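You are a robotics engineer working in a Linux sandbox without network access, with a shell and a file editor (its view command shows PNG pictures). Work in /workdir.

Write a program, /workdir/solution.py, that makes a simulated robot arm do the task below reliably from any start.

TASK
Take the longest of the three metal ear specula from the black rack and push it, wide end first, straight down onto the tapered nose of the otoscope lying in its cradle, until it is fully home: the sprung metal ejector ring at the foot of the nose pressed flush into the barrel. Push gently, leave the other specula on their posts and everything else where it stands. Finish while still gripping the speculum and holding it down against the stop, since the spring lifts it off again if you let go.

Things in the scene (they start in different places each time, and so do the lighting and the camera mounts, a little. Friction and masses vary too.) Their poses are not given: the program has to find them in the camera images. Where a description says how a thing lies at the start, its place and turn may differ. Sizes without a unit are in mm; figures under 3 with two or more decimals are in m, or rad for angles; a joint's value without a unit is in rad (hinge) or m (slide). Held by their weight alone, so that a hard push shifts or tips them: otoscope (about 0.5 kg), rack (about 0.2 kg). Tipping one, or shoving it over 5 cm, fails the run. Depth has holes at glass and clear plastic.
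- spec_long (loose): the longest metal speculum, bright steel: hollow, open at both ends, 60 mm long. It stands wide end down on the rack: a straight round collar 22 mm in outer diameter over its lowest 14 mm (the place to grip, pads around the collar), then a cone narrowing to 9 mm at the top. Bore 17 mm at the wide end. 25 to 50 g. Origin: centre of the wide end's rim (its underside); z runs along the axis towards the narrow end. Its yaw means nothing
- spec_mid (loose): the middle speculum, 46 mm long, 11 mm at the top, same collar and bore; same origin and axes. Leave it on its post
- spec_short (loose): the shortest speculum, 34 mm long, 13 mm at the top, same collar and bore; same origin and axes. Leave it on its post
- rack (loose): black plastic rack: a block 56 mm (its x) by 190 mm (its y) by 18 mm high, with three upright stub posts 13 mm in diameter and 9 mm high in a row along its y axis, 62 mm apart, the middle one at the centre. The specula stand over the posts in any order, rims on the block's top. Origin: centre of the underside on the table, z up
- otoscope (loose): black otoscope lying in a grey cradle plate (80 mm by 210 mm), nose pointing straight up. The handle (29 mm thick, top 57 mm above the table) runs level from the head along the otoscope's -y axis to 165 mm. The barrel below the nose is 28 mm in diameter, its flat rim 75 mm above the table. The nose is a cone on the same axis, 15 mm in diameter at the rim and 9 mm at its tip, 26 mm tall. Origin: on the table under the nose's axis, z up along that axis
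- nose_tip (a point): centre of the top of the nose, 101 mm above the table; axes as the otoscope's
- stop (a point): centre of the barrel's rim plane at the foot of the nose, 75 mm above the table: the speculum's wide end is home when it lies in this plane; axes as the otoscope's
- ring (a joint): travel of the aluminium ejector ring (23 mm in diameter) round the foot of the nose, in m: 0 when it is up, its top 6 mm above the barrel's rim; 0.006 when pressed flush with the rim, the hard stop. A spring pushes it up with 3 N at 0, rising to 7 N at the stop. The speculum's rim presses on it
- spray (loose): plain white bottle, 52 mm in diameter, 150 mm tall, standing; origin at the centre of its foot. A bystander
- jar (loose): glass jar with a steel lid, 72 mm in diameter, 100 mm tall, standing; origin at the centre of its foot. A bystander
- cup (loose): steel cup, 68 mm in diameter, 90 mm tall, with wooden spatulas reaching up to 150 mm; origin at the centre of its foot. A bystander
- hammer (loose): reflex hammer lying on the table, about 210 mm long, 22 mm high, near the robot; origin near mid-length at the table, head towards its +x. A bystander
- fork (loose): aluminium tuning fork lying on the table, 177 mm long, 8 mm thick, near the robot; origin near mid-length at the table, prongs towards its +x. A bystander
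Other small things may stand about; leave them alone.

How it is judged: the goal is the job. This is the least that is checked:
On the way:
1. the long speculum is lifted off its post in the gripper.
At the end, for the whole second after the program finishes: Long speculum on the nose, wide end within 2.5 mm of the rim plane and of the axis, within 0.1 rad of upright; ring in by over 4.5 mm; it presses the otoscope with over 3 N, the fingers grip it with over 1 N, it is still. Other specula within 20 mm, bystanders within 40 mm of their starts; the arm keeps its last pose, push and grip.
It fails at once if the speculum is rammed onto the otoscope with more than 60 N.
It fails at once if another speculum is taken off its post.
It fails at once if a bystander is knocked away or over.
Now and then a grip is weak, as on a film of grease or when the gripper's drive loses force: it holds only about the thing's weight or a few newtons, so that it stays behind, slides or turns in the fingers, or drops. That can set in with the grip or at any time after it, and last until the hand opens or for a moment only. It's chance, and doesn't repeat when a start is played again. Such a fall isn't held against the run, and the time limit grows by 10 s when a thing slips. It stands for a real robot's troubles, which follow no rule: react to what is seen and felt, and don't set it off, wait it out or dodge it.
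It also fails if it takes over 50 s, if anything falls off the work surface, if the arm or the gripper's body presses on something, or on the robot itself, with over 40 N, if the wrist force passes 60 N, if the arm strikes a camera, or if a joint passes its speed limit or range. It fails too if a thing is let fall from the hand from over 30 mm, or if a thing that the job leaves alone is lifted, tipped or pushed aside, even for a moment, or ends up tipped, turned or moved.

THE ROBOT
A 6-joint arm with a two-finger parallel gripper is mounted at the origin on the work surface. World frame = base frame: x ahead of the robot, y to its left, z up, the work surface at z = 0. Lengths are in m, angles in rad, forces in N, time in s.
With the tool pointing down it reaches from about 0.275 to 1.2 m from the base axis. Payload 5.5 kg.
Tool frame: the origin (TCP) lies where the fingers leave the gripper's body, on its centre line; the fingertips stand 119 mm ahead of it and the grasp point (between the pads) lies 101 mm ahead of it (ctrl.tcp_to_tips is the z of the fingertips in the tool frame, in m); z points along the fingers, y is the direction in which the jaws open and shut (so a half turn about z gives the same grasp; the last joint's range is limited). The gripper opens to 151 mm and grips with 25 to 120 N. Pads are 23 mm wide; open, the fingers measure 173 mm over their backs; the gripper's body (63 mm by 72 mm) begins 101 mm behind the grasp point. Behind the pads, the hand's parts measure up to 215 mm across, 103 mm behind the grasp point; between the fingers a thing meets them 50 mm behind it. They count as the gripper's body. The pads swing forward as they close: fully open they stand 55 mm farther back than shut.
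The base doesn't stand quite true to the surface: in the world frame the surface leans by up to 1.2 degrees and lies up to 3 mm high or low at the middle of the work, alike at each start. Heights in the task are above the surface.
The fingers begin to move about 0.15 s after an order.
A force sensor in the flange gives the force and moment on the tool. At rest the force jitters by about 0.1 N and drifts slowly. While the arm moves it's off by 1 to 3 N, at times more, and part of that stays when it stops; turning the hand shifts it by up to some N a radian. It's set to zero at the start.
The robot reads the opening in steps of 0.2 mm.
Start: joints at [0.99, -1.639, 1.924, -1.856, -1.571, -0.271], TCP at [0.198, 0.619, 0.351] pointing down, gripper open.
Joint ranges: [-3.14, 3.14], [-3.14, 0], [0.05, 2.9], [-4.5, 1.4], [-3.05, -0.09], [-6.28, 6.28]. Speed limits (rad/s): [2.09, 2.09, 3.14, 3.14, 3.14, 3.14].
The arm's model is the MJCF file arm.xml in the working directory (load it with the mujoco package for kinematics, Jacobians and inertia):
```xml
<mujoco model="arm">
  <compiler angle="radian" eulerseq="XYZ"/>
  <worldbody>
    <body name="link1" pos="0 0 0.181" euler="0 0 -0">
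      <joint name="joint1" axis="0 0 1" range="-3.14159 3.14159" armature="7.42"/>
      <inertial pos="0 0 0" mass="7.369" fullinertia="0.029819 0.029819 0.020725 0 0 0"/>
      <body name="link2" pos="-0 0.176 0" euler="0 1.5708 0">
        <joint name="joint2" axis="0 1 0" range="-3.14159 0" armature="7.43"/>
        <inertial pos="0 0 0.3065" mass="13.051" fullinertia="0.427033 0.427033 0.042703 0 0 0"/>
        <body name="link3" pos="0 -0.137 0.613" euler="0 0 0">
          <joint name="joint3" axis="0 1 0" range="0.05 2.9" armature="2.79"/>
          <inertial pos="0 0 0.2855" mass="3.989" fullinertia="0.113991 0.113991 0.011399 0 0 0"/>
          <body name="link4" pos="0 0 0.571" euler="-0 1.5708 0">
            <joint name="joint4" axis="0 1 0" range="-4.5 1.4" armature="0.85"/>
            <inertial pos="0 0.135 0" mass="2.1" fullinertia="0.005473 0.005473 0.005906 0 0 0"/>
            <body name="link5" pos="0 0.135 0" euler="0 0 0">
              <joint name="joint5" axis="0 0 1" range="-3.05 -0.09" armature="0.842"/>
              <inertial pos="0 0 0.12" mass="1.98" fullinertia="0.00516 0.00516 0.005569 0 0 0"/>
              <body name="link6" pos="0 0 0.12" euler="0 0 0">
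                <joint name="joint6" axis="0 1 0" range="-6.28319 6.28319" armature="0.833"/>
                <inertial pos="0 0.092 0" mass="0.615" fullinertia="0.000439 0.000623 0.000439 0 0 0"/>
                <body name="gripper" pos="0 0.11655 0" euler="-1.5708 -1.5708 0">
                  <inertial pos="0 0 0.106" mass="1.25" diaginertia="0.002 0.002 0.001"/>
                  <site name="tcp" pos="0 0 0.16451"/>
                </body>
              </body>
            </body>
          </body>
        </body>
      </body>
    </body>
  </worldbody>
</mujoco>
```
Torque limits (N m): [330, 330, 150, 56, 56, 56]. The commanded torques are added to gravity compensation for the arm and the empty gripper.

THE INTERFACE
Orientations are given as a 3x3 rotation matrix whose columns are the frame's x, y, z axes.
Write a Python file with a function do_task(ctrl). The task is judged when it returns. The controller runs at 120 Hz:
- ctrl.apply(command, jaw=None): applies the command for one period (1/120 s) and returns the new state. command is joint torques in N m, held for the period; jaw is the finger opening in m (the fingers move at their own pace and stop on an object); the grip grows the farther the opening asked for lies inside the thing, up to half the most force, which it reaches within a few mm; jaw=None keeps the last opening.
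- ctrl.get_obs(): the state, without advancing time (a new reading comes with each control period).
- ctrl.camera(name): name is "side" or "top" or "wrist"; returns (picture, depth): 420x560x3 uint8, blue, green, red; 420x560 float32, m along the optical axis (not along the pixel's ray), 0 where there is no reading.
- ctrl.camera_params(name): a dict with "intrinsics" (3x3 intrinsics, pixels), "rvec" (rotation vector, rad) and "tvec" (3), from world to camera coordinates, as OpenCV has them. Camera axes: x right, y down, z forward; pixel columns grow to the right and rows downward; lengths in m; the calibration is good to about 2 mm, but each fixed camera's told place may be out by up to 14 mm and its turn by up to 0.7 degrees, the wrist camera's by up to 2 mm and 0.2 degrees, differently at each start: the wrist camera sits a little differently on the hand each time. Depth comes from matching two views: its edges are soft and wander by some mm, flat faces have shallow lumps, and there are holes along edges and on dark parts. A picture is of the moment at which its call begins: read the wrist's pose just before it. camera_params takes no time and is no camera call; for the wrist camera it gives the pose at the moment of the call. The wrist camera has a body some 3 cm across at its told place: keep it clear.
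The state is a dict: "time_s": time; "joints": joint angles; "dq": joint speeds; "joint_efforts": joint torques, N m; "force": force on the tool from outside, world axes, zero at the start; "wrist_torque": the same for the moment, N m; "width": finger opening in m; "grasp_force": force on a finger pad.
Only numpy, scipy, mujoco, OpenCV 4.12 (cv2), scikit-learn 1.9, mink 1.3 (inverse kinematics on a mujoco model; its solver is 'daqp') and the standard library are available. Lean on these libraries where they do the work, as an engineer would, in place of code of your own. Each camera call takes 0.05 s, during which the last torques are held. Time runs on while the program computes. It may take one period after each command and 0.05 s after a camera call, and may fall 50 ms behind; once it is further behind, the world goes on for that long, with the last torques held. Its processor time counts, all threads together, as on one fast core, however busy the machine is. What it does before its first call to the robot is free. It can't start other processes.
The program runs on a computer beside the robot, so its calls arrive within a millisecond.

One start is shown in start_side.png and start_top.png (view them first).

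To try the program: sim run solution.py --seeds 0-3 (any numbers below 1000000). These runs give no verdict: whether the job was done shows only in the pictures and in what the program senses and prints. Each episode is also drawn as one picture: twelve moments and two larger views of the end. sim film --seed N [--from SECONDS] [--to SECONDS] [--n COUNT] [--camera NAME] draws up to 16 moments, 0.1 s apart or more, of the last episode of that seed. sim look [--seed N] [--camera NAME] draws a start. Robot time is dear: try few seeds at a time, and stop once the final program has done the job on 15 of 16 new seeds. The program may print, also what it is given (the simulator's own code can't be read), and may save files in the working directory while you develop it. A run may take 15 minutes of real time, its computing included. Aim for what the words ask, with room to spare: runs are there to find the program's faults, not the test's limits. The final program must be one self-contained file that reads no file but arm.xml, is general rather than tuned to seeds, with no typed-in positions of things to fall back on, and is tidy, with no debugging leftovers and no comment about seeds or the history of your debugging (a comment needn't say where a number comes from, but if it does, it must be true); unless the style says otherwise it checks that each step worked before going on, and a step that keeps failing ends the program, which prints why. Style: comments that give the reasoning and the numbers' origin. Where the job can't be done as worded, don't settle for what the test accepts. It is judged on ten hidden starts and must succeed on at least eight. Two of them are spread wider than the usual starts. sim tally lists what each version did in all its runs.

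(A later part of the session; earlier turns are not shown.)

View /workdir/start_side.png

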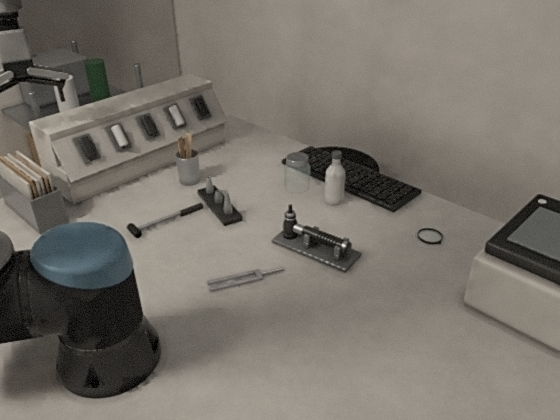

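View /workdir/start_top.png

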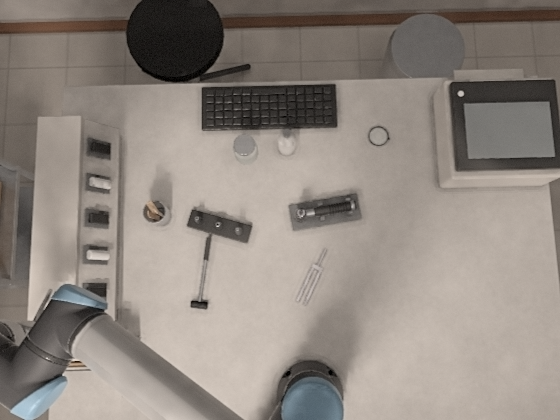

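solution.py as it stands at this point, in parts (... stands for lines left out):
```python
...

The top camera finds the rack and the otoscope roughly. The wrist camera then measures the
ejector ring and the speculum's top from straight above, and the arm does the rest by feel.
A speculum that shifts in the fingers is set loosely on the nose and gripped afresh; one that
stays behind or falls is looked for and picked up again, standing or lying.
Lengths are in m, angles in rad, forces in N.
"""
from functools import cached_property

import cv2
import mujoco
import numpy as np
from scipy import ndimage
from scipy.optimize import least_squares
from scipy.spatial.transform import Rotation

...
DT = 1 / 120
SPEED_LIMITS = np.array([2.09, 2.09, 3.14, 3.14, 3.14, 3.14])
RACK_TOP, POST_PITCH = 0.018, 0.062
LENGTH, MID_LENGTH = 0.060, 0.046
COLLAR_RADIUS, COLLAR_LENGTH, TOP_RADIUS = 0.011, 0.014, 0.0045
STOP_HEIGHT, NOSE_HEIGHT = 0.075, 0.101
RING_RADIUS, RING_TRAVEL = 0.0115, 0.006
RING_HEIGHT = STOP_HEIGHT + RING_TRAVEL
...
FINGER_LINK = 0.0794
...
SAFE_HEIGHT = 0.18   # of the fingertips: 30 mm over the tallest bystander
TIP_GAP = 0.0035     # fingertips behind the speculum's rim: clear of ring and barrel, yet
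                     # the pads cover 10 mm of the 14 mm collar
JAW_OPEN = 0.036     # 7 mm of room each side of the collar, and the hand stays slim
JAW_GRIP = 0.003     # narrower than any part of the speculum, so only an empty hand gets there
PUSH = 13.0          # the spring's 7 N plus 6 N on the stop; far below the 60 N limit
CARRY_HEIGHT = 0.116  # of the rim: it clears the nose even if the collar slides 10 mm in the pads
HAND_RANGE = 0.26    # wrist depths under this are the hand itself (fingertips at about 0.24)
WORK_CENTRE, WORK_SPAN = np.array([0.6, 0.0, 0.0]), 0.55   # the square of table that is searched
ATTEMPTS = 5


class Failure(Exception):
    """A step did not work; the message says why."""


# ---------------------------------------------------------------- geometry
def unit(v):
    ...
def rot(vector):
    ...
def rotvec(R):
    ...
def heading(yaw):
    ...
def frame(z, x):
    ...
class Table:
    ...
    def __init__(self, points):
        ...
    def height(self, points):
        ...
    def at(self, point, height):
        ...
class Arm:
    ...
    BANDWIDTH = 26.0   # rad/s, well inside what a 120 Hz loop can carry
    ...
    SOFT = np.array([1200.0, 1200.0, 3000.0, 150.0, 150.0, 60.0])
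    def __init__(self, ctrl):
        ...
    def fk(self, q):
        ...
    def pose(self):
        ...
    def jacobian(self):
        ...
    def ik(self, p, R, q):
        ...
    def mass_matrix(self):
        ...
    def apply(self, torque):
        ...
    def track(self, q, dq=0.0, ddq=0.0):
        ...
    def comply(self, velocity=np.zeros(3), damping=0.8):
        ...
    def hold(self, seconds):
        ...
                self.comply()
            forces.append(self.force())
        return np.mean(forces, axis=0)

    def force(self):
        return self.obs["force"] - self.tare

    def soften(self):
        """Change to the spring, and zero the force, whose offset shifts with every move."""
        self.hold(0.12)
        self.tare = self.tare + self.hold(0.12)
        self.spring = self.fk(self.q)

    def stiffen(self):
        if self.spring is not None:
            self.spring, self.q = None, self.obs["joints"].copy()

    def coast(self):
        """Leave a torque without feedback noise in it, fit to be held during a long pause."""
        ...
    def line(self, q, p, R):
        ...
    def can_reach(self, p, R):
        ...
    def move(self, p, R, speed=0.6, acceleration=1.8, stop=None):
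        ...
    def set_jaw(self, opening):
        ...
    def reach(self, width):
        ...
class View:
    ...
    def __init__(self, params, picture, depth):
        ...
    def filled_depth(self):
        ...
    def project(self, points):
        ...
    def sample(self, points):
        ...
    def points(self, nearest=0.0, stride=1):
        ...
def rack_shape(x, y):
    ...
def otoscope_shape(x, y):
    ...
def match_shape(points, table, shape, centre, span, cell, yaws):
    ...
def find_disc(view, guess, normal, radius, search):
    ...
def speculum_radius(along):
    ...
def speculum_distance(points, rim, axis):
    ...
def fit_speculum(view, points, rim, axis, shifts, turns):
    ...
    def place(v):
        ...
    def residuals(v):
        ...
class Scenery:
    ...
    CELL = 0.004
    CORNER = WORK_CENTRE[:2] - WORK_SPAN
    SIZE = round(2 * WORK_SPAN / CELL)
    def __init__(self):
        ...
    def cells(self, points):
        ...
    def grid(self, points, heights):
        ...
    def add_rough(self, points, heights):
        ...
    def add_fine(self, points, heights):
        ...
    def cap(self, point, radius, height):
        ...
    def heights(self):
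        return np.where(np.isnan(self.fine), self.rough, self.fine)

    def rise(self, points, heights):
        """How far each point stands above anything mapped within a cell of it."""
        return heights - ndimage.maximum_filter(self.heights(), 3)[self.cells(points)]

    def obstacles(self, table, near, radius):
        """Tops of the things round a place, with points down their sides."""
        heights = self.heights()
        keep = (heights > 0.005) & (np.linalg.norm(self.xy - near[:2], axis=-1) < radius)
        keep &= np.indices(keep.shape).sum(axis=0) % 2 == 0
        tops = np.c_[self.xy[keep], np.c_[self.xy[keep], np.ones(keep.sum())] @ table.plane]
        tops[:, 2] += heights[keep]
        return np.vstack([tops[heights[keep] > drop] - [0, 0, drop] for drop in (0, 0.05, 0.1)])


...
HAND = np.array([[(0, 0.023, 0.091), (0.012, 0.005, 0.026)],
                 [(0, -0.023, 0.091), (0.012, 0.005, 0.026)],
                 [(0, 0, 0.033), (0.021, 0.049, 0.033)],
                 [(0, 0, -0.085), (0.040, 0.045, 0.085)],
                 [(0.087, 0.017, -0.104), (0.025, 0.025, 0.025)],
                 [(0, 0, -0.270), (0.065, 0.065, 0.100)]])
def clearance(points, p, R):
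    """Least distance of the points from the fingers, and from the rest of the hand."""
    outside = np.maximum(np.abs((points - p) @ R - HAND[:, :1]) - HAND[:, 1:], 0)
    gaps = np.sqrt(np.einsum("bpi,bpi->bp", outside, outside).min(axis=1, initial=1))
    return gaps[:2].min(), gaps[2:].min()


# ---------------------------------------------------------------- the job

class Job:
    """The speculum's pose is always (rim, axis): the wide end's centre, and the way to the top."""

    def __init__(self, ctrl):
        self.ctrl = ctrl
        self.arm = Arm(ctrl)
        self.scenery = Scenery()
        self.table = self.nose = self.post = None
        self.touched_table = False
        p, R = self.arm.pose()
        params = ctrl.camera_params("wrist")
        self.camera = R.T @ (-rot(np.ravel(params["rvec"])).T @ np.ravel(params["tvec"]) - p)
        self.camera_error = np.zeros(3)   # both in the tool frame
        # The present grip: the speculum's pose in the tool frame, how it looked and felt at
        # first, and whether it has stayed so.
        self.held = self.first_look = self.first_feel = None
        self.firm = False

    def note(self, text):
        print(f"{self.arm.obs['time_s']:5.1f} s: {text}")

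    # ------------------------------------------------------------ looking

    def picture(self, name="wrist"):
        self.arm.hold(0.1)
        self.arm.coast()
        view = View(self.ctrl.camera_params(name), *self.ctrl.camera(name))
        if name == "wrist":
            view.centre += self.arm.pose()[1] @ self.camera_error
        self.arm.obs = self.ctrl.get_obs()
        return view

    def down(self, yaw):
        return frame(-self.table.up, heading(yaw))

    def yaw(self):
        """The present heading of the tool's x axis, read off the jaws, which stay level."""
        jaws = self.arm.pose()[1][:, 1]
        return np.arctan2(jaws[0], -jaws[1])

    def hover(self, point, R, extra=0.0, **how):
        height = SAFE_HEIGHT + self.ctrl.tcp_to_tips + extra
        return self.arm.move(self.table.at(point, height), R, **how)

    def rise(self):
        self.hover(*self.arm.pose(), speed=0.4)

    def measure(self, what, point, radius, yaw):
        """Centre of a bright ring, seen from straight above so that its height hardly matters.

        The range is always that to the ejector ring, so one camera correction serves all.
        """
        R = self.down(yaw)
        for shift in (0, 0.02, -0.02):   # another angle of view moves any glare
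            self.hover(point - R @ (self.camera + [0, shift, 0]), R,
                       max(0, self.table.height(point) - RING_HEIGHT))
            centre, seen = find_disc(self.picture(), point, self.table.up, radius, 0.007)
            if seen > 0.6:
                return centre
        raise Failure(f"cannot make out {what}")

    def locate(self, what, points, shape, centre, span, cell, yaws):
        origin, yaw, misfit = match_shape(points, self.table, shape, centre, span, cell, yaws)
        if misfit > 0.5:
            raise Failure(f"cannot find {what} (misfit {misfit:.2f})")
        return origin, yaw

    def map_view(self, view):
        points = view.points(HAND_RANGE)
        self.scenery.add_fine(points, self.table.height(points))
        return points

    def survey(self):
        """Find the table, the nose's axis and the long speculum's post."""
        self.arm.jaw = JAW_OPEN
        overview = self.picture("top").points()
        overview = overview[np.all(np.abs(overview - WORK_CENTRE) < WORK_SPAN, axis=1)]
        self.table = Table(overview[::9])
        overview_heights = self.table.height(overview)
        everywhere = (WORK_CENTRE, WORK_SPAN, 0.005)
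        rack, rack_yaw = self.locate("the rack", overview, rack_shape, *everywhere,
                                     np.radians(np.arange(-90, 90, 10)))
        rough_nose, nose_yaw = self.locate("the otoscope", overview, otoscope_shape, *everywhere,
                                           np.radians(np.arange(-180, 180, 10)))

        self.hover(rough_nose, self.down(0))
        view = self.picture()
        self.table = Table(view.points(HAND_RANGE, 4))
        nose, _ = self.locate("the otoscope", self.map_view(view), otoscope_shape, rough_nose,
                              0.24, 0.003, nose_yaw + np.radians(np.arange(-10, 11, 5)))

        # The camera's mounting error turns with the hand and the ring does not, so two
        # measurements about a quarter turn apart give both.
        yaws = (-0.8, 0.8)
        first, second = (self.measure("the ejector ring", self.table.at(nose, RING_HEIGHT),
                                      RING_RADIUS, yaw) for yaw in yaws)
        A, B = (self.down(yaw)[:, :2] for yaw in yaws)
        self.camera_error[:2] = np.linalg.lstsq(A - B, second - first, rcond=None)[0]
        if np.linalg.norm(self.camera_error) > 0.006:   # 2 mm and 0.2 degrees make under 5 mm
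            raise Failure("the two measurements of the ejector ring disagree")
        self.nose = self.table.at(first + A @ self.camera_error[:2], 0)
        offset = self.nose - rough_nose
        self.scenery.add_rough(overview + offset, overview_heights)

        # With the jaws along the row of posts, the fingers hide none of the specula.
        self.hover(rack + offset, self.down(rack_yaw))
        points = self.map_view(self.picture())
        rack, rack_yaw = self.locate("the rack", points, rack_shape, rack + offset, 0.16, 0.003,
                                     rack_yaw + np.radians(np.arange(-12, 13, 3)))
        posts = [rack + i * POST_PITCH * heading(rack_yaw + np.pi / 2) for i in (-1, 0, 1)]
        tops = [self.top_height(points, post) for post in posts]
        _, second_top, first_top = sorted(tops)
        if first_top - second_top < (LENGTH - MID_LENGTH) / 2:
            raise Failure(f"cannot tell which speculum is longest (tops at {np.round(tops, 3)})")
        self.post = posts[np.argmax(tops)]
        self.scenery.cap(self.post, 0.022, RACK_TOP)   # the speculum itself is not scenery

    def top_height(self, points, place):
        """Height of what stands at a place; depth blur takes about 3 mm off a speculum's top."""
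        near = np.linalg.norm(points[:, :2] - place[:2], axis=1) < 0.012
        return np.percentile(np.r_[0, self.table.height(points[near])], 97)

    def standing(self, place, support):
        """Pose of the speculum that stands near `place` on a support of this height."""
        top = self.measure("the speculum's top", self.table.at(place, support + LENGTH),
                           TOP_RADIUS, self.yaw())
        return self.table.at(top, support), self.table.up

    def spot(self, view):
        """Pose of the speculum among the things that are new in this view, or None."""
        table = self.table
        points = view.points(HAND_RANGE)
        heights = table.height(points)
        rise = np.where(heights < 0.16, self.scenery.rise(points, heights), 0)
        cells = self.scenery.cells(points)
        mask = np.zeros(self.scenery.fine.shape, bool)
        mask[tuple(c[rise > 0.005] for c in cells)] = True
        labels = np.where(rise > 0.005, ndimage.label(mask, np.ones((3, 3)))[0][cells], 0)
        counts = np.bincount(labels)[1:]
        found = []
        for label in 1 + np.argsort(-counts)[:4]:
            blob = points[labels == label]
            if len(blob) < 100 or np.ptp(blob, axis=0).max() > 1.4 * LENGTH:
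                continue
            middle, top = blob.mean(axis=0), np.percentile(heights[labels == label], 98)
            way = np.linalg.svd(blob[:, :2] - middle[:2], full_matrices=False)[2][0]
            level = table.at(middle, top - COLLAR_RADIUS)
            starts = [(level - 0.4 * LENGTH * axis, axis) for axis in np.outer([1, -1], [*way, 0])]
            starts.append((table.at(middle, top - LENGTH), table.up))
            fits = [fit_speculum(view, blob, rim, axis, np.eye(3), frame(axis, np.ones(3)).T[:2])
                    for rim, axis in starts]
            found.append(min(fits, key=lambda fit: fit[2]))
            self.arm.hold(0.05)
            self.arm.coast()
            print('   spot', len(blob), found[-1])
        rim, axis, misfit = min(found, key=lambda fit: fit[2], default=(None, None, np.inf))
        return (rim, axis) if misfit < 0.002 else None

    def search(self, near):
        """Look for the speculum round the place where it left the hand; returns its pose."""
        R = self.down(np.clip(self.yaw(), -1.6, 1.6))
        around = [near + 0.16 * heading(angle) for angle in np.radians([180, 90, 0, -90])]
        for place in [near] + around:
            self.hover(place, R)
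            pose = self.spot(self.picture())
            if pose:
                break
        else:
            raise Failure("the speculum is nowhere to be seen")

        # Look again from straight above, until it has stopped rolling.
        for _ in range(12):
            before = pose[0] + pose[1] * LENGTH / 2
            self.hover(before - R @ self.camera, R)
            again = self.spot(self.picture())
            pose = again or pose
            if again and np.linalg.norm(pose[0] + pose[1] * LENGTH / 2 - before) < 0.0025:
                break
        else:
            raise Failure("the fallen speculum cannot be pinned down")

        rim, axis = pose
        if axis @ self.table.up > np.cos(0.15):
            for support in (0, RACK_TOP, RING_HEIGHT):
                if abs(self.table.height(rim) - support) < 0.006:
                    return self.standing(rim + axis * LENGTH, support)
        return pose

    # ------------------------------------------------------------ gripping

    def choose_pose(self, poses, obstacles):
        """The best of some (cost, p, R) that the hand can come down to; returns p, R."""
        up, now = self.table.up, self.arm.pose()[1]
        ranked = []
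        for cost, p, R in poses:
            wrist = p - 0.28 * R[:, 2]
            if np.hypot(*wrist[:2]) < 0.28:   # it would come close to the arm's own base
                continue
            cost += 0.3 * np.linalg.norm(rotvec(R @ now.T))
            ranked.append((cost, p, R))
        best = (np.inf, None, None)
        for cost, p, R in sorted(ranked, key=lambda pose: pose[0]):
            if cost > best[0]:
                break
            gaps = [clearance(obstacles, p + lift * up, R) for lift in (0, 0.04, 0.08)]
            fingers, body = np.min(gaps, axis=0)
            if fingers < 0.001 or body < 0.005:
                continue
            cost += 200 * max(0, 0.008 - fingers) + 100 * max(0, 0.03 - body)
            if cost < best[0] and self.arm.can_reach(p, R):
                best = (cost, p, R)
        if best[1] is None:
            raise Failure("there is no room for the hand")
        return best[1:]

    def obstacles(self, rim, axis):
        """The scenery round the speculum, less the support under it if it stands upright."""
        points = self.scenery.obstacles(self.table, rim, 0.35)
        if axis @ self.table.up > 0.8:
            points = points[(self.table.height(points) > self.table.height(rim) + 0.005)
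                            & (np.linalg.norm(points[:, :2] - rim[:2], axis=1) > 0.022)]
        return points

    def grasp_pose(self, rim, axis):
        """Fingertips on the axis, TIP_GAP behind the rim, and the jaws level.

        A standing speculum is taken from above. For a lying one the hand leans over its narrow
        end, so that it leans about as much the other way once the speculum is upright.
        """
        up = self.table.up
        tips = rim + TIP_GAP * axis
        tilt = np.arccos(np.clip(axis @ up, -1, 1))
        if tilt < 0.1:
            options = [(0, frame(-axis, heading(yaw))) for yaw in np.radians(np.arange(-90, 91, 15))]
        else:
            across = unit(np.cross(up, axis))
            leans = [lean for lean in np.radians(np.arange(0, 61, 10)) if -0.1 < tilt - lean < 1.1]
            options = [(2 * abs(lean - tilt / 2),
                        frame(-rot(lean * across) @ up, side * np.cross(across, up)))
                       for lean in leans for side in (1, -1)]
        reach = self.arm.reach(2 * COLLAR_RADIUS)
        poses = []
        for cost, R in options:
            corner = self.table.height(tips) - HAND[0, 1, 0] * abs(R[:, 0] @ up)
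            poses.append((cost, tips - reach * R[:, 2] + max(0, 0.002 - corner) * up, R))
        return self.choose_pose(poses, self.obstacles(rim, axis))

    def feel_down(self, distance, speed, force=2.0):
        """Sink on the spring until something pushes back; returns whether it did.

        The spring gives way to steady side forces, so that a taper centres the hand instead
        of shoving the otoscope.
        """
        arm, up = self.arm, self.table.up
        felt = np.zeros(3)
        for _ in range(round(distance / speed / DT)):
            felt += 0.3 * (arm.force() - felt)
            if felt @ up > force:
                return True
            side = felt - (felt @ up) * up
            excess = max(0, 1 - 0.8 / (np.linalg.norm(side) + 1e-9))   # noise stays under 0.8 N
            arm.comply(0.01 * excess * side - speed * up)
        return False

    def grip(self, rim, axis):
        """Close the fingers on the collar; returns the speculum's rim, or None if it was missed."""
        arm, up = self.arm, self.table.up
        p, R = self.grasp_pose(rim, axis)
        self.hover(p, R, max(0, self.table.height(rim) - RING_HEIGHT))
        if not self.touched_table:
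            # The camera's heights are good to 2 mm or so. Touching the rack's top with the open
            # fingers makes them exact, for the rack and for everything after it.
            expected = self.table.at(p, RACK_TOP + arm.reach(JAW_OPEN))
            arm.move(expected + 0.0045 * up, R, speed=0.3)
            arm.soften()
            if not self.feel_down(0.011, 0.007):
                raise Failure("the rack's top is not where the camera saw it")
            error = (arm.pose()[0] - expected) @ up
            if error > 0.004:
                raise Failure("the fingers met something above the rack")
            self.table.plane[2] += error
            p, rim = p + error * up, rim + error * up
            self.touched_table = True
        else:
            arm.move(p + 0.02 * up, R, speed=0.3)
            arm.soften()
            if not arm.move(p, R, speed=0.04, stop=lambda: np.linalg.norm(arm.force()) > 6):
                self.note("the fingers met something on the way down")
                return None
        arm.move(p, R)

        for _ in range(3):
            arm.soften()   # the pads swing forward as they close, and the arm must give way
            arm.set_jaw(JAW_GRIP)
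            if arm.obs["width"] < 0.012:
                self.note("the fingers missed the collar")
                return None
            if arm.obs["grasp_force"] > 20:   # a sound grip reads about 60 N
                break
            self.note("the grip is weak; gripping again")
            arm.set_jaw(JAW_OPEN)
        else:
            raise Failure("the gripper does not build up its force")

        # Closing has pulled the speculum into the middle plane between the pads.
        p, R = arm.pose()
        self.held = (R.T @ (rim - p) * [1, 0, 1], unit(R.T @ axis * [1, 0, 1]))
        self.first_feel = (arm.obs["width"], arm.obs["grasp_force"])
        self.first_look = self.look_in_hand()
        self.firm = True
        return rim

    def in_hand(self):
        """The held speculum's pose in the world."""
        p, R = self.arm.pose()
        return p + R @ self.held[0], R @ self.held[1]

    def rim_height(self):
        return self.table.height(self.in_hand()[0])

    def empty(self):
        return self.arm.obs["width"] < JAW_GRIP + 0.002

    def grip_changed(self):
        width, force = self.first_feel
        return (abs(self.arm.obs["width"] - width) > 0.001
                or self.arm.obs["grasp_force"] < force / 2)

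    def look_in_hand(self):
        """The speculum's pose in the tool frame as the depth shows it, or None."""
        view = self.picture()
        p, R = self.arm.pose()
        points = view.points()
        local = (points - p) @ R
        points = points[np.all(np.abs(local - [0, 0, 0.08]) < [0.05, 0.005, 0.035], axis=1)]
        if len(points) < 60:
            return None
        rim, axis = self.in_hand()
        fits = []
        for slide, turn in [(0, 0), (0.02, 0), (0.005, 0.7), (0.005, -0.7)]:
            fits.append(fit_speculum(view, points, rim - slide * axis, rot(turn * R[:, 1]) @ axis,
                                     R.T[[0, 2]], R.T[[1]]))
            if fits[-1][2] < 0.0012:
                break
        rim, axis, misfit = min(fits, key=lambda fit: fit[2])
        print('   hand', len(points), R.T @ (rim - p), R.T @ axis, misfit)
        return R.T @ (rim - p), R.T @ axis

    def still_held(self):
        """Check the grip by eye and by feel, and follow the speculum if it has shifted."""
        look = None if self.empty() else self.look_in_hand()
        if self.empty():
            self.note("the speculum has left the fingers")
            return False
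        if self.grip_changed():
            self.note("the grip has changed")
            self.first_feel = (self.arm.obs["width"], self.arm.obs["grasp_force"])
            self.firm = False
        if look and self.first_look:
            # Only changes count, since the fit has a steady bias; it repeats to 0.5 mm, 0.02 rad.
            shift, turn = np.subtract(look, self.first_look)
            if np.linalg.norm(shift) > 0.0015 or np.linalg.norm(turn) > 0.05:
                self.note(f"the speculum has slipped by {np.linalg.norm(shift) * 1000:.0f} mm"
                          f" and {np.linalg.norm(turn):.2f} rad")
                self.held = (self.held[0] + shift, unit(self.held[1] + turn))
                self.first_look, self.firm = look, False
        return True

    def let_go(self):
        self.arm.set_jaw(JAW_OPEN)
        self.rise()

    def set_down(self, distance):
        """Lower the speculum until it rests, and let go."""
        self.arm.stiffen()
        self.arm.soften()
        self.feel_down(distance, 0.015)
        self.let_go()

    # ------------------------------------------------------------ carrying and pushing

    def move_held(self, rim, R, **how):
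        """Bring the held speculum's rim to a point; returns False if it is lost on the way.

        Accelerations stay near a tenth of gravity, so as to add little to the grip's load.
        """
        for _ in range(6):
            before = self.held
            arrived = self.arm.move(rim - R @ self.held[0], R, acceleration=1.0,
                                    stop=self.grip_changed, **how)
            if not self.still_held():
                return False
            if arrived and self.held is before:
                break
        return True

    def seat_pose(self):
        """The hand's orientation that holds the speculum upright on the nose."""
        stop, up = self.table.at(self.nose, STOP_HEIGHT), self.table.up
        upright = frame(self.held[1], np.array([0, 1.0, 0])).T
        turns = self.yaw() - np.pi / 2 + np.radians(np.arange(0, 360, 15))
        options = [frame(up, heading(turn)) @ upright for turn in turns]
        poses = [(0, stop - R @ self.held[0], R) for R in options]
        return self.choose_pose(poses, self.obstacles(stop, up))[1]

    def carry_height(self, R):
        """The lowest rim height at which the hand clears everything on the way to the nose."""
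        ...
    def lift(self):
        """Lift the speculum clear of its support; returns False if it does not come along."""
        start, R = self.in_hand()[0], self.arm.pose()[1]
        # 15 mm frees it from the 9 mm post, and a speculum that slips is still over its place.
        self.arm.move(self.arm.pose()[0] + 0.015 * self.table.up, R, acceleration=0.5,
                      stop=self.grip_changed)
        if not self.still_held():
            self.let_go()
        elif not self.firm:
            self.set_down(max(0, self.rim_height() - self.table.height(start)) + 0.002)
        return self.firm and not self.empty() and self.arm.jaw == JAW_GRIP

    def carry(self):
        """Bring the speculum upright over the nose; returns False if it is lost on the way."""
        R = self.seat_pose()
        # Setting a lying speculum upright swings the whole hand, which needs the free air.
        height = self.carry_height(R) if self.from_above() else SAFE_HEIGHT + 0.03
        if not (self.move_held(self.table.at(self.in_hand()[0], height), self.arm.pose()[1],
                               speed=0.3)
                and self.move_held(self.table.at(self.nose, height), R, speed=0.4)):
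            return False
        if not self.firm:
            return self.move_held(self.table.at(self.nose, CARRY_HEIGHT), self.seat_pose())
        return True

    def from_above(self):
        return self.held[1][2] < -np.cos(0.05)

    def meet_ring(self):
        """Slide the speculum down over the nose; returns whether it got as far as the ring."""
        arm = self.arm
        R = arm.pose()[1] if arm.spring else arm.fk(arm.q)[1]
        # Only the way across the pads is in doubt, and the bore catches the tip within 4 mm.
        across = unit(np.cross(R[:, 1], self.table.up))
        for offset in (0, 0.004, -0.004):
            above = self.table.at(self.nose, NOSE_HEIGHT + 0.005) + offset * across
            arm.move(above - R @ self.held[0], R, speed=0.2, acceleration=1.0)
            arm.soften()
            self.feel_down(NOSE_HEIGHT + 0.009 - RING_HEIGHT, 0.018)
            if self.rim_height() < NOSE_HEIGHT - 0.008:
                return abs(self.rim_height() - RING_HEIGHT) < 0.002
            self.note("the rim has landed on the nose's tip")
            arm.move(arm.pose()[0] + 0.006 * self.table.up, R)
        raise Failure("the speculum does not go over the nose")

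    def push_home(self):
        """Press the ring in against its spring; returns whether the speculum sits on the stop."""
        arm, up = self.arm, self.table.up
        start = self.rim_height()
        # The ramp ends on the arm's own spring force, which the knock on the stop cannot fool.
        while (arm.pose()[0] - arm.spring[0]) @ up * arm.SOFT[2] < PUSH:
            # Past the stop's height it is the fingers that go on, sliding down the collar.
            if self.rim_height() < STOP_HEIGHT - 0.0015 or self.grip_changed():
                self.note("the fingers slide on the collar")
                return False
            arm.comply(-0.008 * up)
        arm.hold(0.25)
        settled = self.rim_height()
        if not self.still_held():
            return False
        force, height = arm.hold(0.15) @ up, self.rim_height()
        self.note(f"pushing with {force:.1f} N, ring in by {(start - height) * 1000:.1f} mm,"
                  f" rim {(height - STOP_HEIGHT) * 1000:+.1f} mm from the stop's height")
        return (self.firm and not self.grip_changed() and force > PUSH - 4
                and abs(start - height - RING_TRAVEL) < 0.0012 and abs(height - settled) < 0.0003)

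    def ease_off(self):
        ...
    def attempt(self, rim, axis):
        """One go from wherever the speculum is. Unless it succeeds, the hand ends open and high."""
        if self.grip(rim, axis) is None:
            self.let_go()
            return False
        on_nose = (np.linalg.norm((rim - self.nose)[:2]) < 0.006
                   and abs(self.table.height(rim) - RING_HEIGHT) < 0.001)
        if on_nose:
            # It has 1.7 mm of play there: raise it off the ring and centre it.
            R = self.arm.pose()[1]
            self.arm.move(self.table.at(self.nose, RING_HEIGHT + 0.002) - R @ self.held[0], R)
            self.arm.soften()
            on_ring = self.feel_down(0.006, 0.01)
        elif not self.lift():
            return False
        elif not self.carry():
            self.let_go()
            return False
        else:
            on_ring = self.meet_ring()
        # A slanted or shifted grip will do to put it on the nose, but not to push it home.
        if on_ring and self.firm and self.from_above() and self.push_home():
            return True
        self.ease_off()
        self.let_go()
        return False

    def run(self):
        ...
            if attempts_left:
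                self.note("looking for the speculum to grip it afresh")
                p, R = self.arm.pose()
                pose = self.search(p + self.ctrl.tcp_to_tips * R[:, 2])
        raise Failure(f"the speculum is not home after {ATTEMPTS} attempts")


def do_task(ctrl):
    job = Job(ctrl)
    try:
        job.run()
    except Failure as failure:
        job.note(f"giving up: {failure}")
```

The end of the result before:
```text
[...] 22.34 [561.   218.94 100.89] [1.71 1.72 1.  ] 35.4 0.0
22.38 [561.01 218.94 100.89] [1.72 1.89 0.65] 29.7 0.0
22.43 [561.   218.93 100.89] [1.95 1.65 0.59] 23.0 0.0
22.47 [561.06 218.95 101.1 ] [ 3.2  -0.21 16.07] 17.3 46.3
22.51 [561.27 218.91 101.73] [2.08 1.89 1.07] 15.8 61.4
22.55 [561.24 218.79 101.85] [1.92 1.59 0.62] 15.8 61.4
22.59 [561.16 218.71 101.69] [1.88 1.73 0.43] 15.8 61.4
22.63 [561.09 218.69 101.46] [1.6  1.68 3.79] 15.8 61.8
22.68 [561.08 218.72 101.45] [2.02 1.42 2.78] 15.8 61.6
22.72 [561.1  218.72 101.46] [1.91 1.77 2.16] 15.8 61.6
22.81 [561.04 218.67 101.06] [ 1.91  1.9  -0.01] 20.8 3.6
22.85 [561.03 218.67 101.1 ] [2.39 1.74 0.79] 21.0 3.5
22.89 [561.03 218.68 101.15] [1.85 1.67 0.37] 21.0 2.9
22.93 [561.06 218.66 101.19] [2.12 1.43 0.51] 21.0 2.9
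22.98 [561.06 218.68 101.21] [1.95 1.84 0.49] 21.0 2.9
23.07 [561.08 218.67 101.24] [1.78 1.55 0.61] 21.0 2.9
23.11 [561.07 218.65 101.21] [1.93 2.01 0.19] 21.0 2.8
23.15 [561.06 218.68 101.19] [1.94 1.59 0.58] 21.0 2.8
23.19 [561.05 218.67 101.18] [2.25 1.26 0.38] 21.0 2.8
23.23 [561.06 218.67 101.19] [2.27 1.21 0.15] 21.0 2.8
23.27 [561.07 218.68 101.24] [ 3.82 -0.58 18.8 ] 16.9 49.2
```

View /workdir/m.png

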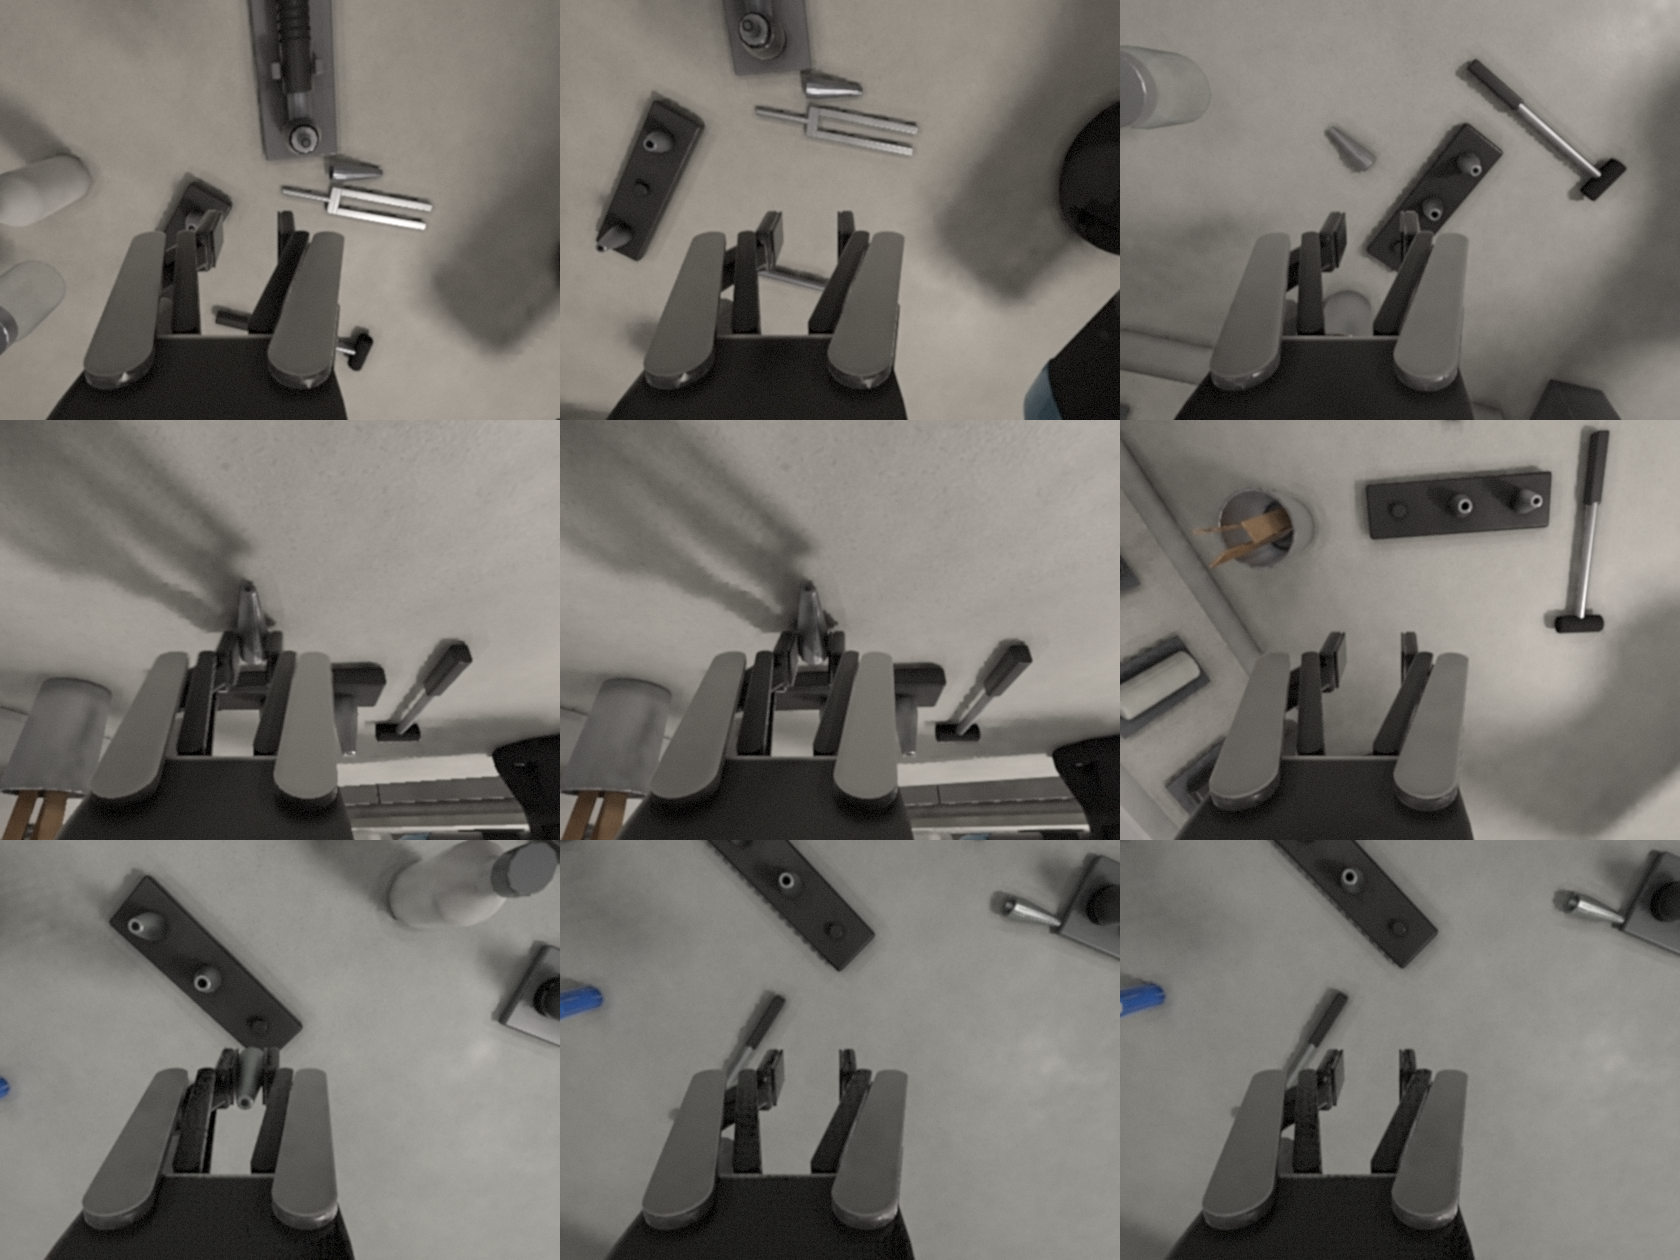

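```bash
cd /workdir; python - <<'E'
s=open('p2.py').read()
def between(a,b,new):
    global s
    i=s.index(a); j=s.index(b,i); s=s[:i]+new+s[j:]
def rep(a,b):
    global s
    assert s.count(a)==1,(a,s.count(a)); s=s.replace(a,b)

rep('''    def obstacles(self, table, near, radius):''','''    def open_place(self, near):
        """A spot within easy reach that has plenty of bare table round it and is not far off."""
        room = ndimage.distance_transform_edt(self.heights() < 0.005) * self.CELL
        easy = (np.abs(self.xy[..., 0] - 0.55) < 0.15) & (np.abs(self.xy[..., 1]) < 0.35)
        score = np.minimum(room, 0.09) - 0.1 * np.linalg.norm(self.xy - near[:2], axis=-1)
        return np.r_[self.xy[easy][score[easy].argmax()], 0]

    def obstacles(self, table, near, radius):''')

between('    def spot(self, view):','    # ------------------------------------------------------------ gripping','''    def spot(self, view):
        """Pose of the speculum among the things that are new in this view, or None."""
        table = self.table
        points = view.points(HAND_RANGE)
        points = points[np.all(np.abs(points - WORK_CENTRE) < WORK_SPAN, axis=1)
                        & (np.hypot(*points[:, :2].T) > 0.2)]   # nearer than that is the robot
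        heights = table.height(points)
        new = (heights < 0.16) & (self.scenery.rise(points, heights) > 0.005)
        cells = self.scenery.cells(points[new])
        mask = np.zeros(self.scenery.fine.shape, bool)
        mask[cells] = True
        labels = ndimage.label(mask, np.ones((3, 3)))[0][cells]
        for label in np.argsort(-np.bincount(labels))[:4]:
            blob = points[new][labels == label]
            # Even end on it shows 380 mm^2; half of that allows for holes in the depth.
            area = np.sum(((blob - view.centre) @ view.R[2] / view.K[0, 0]) ** 2)
            if area < 190e-6 or not 0.6 < np.linalg.norm(np.ptp(blob, axis=0)) / LENGTH < 1.7:
                continue
            middle, top = blob.mean(axis=0), np.percentile(table.height(blob), 98)
            way = np.linalg.svd(blob[:, :2] - middle[:2], full_matrices=False)[2][0]
            level = table.at(middle, top - COLLAR_RADIUS)
            starts = [(level - 0.4 * LENGTH * axis, axis) for axis in np.outer([1, -1], [*way, 0])]
            starts.append((table.at(middle, top - LENGTH), table.up))
            fits = [fit_speculum(view, blob, rim, axis, np.eye(3), frame(axis, np.ones(3)).T[:2])
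                    for rim, axis in starts]
            rim, axis, misfit = min(fits, key=lambda fit: fit[2])
            print('   spot', len(blob), area*1e6, rim, axis, misfit)
            self.arm.hold(0.05)
            self.arm.coast()
            if misfit < 0.0018 and min(table.height(np.array([rim, rim + LENGTH * axis]))) > -0.005:
                rest = speculum_distance(points, rim, axis) > 0.008
                rest &= ~np.isin(np.arange(len(points)), np.flatnonzero(new)[labels == label])
                self.scenery.add_fine(points[rest], heights[rest])
                return rim, axis
        return None

    def look_from(self, place, R, extra=0.0):
        place = place * max(1, MIN_RADIUS / np.hypot(*place[:2]))
        self.hover(place, R, extra)
        return self.picture()

    def search(self, near):
        """Look for the speculum round the place where it left the hand; returns its pose."""
        R = self.down(np.clip(self.yaw(), -1.6, 1.6))
        around = [near + 0.16 * heading(angle) for angle in np.radians([180, 90, 0, -90])]
        for place in [near] + around:
            pose = self.spot(self.look_from(place, R, 0.05))   # higher, for a wider view
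            if pose:
                break
        else:
            raise Failure("the speculum is nowhere to be seen")

        # Look again from straight above, until it has stopped rolling.
        for _ in range(12):
            before = pose[0] + pose[1] * LENGTH / 2
            again = self.spot(self.look_from(before - R @ self.camera, R))
            pose = again or pose
            if again and np.linalg.norm(pose[0] + pose[1] * LENGTH / 2 - before) < 0.003:
                break
        else:
            raise Failure("the fallen speculum cannot be pinned down")

        rim, axis = pose
        if axis @ self.table.up > np.cos(0.15):
            for support in (0, RACK_TOP, RING_HEIGHT):
                if abs(self.table.height(rim) - support) < 0.006:
                    return self.standing(rim + axis * LENGTH, support) or pose
        return pose

    def find_again(self):
        """The speculum's pose after a failed attempt. Mostly it is on the post or the nose."""
        p, R = self.arm.pose()
        near = self.left_at
        for place, support in ((self.post, RACK_TOP), (self.nose, RING_HEIGHT)):
            if np.linalg.norm((near - place)[:2]) < 0.01:
                return self.standing(place, support) or self.search(near)
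        return self.search(near)

''')
rep("""        p, R = self.arm.pose()
        near = self.left_at
""","""        near = self.left_at
""")
rep('''        """Centre of a bright ring, seen from straight above so that its height hardly matters.

        The range is always that to the ejector ring, so one camera correction serves all.
''','''        """Centre of a bright ring, seen from straight above so that its height hardly matters.

        The range is close to that of the calibration on the ejector ring, so that one camera
        correction serves all. Returns None if no such ring is there.
''')
rep("def measure(self, what, point, radius, yaw):","def measure(self, point, radius, yaw):")
between("            self.hover(point - R @ (self.camera + [0, shift, 0]), R,","    def locate(",'''            view = self.look_from(point - R @ (self.camera + [0, shift, 0]), R,
                                  max(0, self.table.height(point) - RING_HEIGHT))
            if self.top_height(view.points(HAND_RANGE), point) < self.table.height(point) - 0.012:
                return None
            centre, seen = find_disc(view, point, self.table.up, radius, 0.007)
            print('   disc', centre, seen, self.top_height(view.points(HAND_RANGE), point) - self.table.height(point))
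            if seen > 0.6:
                return centre
        return None

''')
rep('''        first, second = (self.measure("the ejector ring", self.table.at(nose, RING_HEIGHT),
                                      RING_RADIUS, yaw) for yaw in yaws)
''','''        first, second = (self.measure(self.table.at(nose, RING_HEIGHT), RING_RADIUS, yaw)
                         for yaw in yaws)
        if first is None or second is None:
            raise Failure("cannot make out the ejector ring")
''')
between('''        """Pose of the speculum that stands near''','    def spot(','''        """Pose of the speculum if it stands near `place` on a support of this height, or None."""
        top = self.measure(self.table.at(place, support + LENGTH), TOP_RADIUS,
                           np.clip(self.yaw(), -1.6, 1.6))
        return None if top is None else (self.table.at(top, support), self.table.up)

''')
rep("if np.hypot(*wrist[:2]) < 0.28:   # it would come close to the arm's own base","if np.hypot(*wrist[:2]) < MIN_RADIUS:")
between('    def grasp_pose(self','    def feel_down(','''    def grasp_pose(self, rim, axis):
        """Fingertips on the axis, TIP_GAP behind the rim, and the jaws level.

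        A standing speculum is taken from above. For a lying one the hand leans over its narrow
        end, so that it leans about as much the other way once the speculum is upright. Where
        that is cramped, it is gripped farther along, or from above to be laid down elsewhere.
        """
        up, reach = self.table.up, self.arm.reach(2 * COLLAR_RADIUS)
        tilt = np.arccos(np.clip(axis @ up, -1, 1))
        poses = []
        if tilt < 0.1:
            for yaw in np.radians(np.arange(-90, 91, 15)):
                R = frame(-axis, heading(yaw))
                poses.append((0, rim + (TIP_GAP + reach) * axis, R))
            return self.choose_pose(poses, self.obstacles(rim, axis))

        across = unit(np.cross(up, axis))
        for lean, side, along in product(np.radians(np.arange(0, 61, 10)), (1, -1),
                                         (TIP_GAP, 0.012, 0.022)):
            R = frame(-rot(lean * across) @ up, side * np.cross(across, up))
            tips = rim + along * axis
            corner = self.table.height(tips) - HAND[0, 1, 0] * np.sin(lean)
            # Beside a lying speculum the pads' corners go down to 2.5 mm over its support.
            wanted = self.table.height(rim) - COLLAR_RADIUS + 0.0025 if tilt > 1.2 else corner
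            cost = 2 * abs(lean - tilt / 2) + 60 * (along - TIP_GAP) + 3 * (tilt - lean > MAX_SLANT)
            poses.append((cost, tips - reach * R[:, 2] + (max(wanted, 0.002) - corner) * up, R))
        return self.choose_pose(poses, self.obstacles(rim, axis))

''')
between('    def grip(self, rim','    def in_hand(','''    def touch_rack(self, p, R):
        """Touch the rack's top with the open fingers; returns how much higher it is than seen.

        The camera's heights are good to about 2 mm. This corrects them from here on.
        """
        arm, up = self.arm, self.table.up
        expected = self.table.at(p, RACK_TOP + arm.reach(JAW_OPEN))
        arm.move(expected + 0.005 * up, R, speed=0.3)
        arm.soften()
        touched = self.feel_down(0.012, 0.007)
        error = (arm.pose()[0] - expected) @ up
        if not touched or error > 0.0045:
            raise Failure("the rack's top is not where the camera saw it")
        self.table.plane[2] += error
        self.touched_table = True
        return error

    def grip(self, rim, axis):
        """Close the fingers on the collar; returns whether they hold it."""
        arm, up = self.arm, self.table.up
        p, R = self.grasp_pose(rim, axis)
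        self.hover(p, R, max(0, self.table.height(rim) - RING_HEIGHT))
        if not self.touched_table:
            error = self.touch_rack(p, R)
            p, rim = p + error * up, rim + error * up
        else:
            arm.move(p + 0.02 * up, R, speed=0.3)
            arm.zero_force()
            if not arm.move(p, R, speed=0.05, stop=lambda: np.linalg.norm(arm.force()) > 6):
                self.note("the fingers met something on the way down")
                return False

        for _ in range(3):
            arm.move(p, R)
            # The pads swing forward as they squeeze: do it slowly, and let the arm give way.
            arm.jaw = 2 * COLLAR_RADIUS + 0.003
            arm.soften()
            for arm.jaw in np.linspace(arm.jaw, 0.014, 30):
                arm.comply()
            arm.set_jaw(JAW_GRIP)
            if arm.obs["width"] < 0.012:   # squeezed hard, the 22 mm collar reads about 17 mm
                self.note("the fingers missed the collar")
                return False
            # Closing has pulled the speculum into the middle plane between the pads.
            tcp, tool = arm.pose()
            self.held = (tool.T @ (rim - tcp) * [1, 0, 1], unit(tool.T @ axis * [1, 0, 1]))
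            self.first_look = self.look_in_hand()
            self.first_feel = (arm.obs["width"], arm.obs["grasp_force"])
            self.firm = arm.obs["grasp_force"] > 40   # a sound grip reads about 60 N
            if self.firm:
                return True
            self.note("the grip is weak; gripping again")
            arm.set_jaw(JAW_OPEN)
        return False

''')
between('    def let_go(self):','    # ------------------------------------------------------------ carrying','''    def let_go(self):
        p, R = self.arm.pose()
        self.left_at = p + self.ctrl.tcp_to_tips * R[:, 2]
        self.arm.set_jaw(JAW_OPEN)
        self.hover(p, R, max(0, self.table.height(self.left_at) - RING_HEIGHT), speed=0.4)

    def lower(self, distance):
        """Lower the held speculum until it rests on something."""
        self.arm.soften()
        self.feel_down(distance, 0.015)

''')
between('    def rise(self):\n        self.hover','    def measure(','')
rep("        self.table = self.nose = self.post = None\n","        self.table = self.nose = self.post = self.left_at = None\n")
between('''        if not self.still_held():
            self.let_go()
        elif''','    def carry(self)','''        if not self.still_held():
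            return False
        if not self.firm:
            self.lower(max(0, self.rim_height() - self.table.height(start)) + 0.002)
        return self.firm

    def lay_down(self):
        """Put a lying speculum on open table, narrow end outwards, where the hand can lean."""
        up, (rim, axis), R0 = self.table.up, self.in_hand(), self.arm.pose()[1]
        place = self.scenery.open_place(rim)
        R = frame(up, place) @ frame(up, axis).T @ R0
        if (self.move_held(self.table.at(rim, SAFE_HEIGHT + 0.01), R0, speed=0.4)
                and self.move_held(self.table.at(place, SAFE_HEIGHT + 0.01), R)
                and self.move_held(self.table.at(place, COLLAR_RADIUS + 0.006), R, speed=0.4)):
            self.lower(0.012)

''')
rep("if self.from_above() else SAFE","if self.slant() < 0.3 else SAFE")
rep('''    def from_above(self):
        return self.held[1][2] < -np.cos(0.05)
''','''    def slant(self):
        """Angle between the held speculum and the fingers."""
        return np.arccos(np.clip(-self.held[1][2], -1, 1))
''')
between('''        """One go from wherever''','def do_task','''        """One go from wherever the speculum is. If it fails, the hand is safe to open."""
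        on_nose = (np.linalg.norm((rim - self.nose)[:2]) < 0.006
                   and abs(self.table.height(rim) - RING_HEIGHT) < 0.006)
        if not self.grip(rim, axis):
            return False
        if on_nose:
            # It has 1.7 mm of play there: raise it off the ring and centre it.
            R = self.seat_pose()
            self.arm.move(self.table.at(self.nose, RING_HEIGHT + 0.002) - R @ self.held[0], R)
            self.lower(0.006)
        elif not self.lift():
            return False
        elif self.slant() > MAX_SLANT + 0.02:
            self.lay_down()
            return False
        elif not (self.carry() and self.slide_onto_nose()):
            return False
        # A slanted or shifted grip will do to put it on the nose, but not to push it home.
        on_ring = abs(self.rim_height() - RING_HEIGHT) < 0.002
        if on_ring and self.firm and self.slant() < 0.05 and self.push_home():
            return True
        self.ease_off()
        return False

    def run(self):
        self.survey()
        pose = self.standing(self.post, RACK_TOP)
        if pose is None:
            raise Failure("cannot make out the long speculum's top")
        for attempts_left in reversed(range(ATTEMPTS)):
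            if self.attempt(*pose):
                self.note("the speculum is home")
                self.arm.coast()
                return
            self.let_go()
            if attempts_left:
                self.note("looking for the speculum to grip it afresh")
                pose = self.find_again()
        raise Failure(f"the speculum is not home after {ATTEMPTS} attempts")


''')
between('    def meet_ring(self):','    def push_home(','''    def slide_onto_nose(self):
        """Lower the speculum over the nose until it rests; returns False if it is lost."""
        arm = self.arm
        R = arm.fk(arm.q)[1]
        # Only the way across the pads is in doubt, and the bore catches the tip within 4 mm.
        across = unit(np.cross(R[:, 1], self.table.up))
        for offset in (0, 0.004, -0.004):
            above = self.table.at(self.nose, NOSE_HEIGHT + 0.005) + offset * across
            arm.move(above - R @ self.held[0], R, speed=0.2, acceleration=1.0)
            self.lower(NOSE_HEIGHT + 0.009 - RING_HEIGHT)
            # Stopped short: a slide in the fingers looks the same as a miss, so look.
            if self.rim_height() > RING_HEIGHT + 0.002 and not self.still_held():
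                return False
            if self.rim_height() < NOSE_HEIGHT - 0.008:
                return True
            self.note("the rim has landed on the nose's tip")
            arm.move(arm.pose()[0] + 0.006 * self.table.up, R)
        raise Failure("the speculum does not go over the nose")

''')
rep("        self.feel_down(distance, 0.015)","        self.feel_down(distance, 0.018)")
open('p2.py','w').write(s)
s=open('p1.py').read()
rep("from functools import cached_property\n","from functools import cached_property\nfrom itertools import product\n")
rep("ATTEMPTS = 5\n","MIN_RADIUS = 0.29    # keeps the wrist off the arm's own base; the stated limit is 0.275\nMAX_SLANT = 1.15     # a hand slanted more than this would hang low over the table at the nose\nATTEMPTS = 6\n")
between('    def soften(self):','    def stiffen','''    def zero_force(self):
        """The sensor's offset shifts with every move, so zero it just before each contact."""
        self.stiffen()
        self.hold(0.12)
        self.tare = self.tare + self.hold(0.12)

    def soften(self):
        self.zero_force()
        self.spring = self.fk(self.q)

''')
open('p1.py','w').write(s)
E
sed -i "s/'meet_ring'/'slide_onto_nose','lay_down','find_again'/" inj.py
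cat > mk.sh <<'E'
cat p1.py fit.py p2.py > solution.py
(cat solution.py rec.py; echo "MODES=$1"; cat inj.py) > dev.py
E
sh mk.sh "[('carry',1.3,0.3,0.026)]"; sim run dev.py --seeds 10-12 | grep -v hand.*\\[
```

```text
seed 10: ran (18.25 s, 0.38 s of it while the program computed)
  peaks (forces smoothed over 0.04 s; joint_speed as a share of its limit): {'wrist_N': 4.69, 'joint_speed': 0.74}
  printed:
    MODE ('carry', 1.3, 0.3, 0.026)
       disc [ 0.4416 -0.0255  0.0782] 0.9583333333333334 0.01863192167356266
       disc [ 0.4388 -0.0267  0.0782] 0.9791666666666666 0.019053014666312748
       disc [0.5446 0.1568 0.0769] 1.0 -0.004595907751383771
      > grip 7.77
      > lift 11.73
      > carry 12.37
     14.2 s: the grip has changed
     14.3 s: the speculum has left the fingers
     15.4 s: looking for the speculum to grip it afresh
      > find_again 15.4
      > search 15.4
       spot 573 708.4080054813767 [0.132  0.2083 0.1502] [-0.2165 -0.9711 -0.1003] 0.0038041644220976624
       spot 545 862.4879259818279 [0.4301 0.0334 0.0096] [-0.9358 -0.3145 -0.1594] 0.0006116326687894249
       spot 904 964.9362505342642 [0.4296 0.0354 0.0105] [-0.9101 -0.3728 -0.1809] 0.0006167470033069493
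      > grip 16.95
     16.9 s: giving up: there is no room for the hand
    saved /workdir/data/r1301.pk
seed 11: ran (38.9 s, 0.33 s of it while the program computed)
  peaks (forces smoothed over 0.04 s; joint_speed as a share of its limit): {'wrist_N': 18.96, 'joint_speed': 0.75}
  printed:
    MODE ('carry', 1.3, 0.3, 0.026)
       disc [ 0.6608 -0.113   0.0798] 1.0 0.018922049665204055
       disc [ 0.662  -0.1149  0.0798] 0.9583333333333334 0.018754172935905575
       disc [0.4334 0.3362 0.0765] 1.0 -0.0027239379426042543
      > grip 8.4
      > lift 12.17
      > carry 12.75
     14.7 s: the speculum has left the fingers
     15.9 s: looking for the speculum to grip it afresh
      > find_again 15.87
      > search 15.87
       spot 676 997.2321466811816 [0.4717 0.2304 0.0114] [ 0.604  -0.7842 -0.1421] 0.0005840167186724775
       spot 897 969.3347882183397 [0.4725 0.2311 0.0113] [ 0.5736 -0.8061 -0.1456] 0.0006170114666179951
      > grip 17.18
      > lift 21.35
      > carry 21.93
      > slide_onto_nose 26.0
     29.7 s: looking for the speculum to grip it afresh
      > find_again 29.73
       disc [ 0.6661 -0.1102  0.1408] 0.4791666666666667 -0.0033292794865110165
       disc [ 0.661  -0.1133  0.1408] 0.8541666666666666 -0.0035890774635375378
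      > grip 31.79
      > push_home 35.82
     37.6 s: pushing with 13.1 N, ring in by 5.8 mm, rim -0.1 mm from the stop's height
     37.6 s: the speculum is home
    saved /workdir/data/r2745.pk
seed 12: stopped at 50.00 s: out of time (50.0 s, 1.01 s of it while the program computed)
  peaks (forces smoothed over 0.04 s; joint_speed as a share of its limit): {'wrist_N': 7.16, 'joint_speed': 0.75}
  printed:
    MODE ('carry', 1.3, 0.3, 0.026)
       disc [ 0.7001 -0.0631  0.0802] 0.9791666666666666 0.01928240928466439
       disc [ 0.6991 -0.0618  0.0802] 1.0 0.019000650466198837
       disc [0.5397 0.1618 0.0779] 1.0 -0.004457779134577719
      > grip 7.89
     12.1 s: the grip is weak; gripping again
      > lift 13.84
      > carry 14.43
     16.3 s: the grip has changed
     16.4 s: the speculum has left the fingers
     17.5 s: looking for the speculum to grip it afresh
      > find_again 17.53
      > search 17.53
       spot 659 963.7985330991662 [0.6645 0.0356 0.0106] [ 0.756  -0.6411 -0.1323] 0.0006063330774464721
       spot 960 1024.4902851655136 [0.6629 0.0375 0.0116] [ 0.7712 -0.6213 -0.139 ] 0.0005905394139908953
      > grip 18.87
      > lift 23.29
     23.9 s: the speculum has slipped by 2 mm and 0.01 rad
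     26.3 s: looking for the speculum to grip it afresh
      > find_again 26.27
      > search 26.27
       spot 692 1035.8085903181582 [0.6651 0.0368 0.0116] [ 0.7495 -0.6445 -0.1513] 0.0006099465167212928
       spot 959 1031.5468542127576 [0.6632 0.0357 0.0114] [ 0.7909 -0.5959 -0.1389] 0.0005892341783045252
      > grip 27.9
      > lift 31.91
     32.5 s: the speculum has slipped by 3 mm and 0.01 rad
     34.9 s: looking for the speculum to grip it afresh
      > find_again 34.89
      > search 34.89
       spot 690 1033.2628266003362 [0.6633 0.0357 0.0113] [ 0.7877 -0.6032 -0.1252] 0.0005737134001552674
       spot 963 1033.6910169448693 [0.6627 0.0341 0.0116] [ 0.8013 -0.58   -0.1468] 0.0005681671200233293
      > grip 36.51
      > lift 40.51
      > lay_down 41.09
     42.2 s: the speculum has slipped by 2 mm and 0.01 rad
     46.5 s: looking for the speculum to grip it afresh
      > find_again 46.48
      > search 46.48
       spot 701 1051.2776773153612 [0.606  0.0359 0.011 ] [ 0.9887  0.066  -0.1345] 0.0005381346556191275
       spot 958 1029.0449846122158 [0.6062 0.0349 0.0113] [ 0.987   0.084  -0.1373] 0.0006083383402112817
      > grip 48.12
    saved /workdir/data/r0370.pk
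seed 10 drawn, picture: /workdir/pics/film_21_10.png
seed 11 drawn, picture: /workdir/pics/film_21_11.png
seed 12 drawn, picture: /workdir/pics/film_21_12.png
3 run
```

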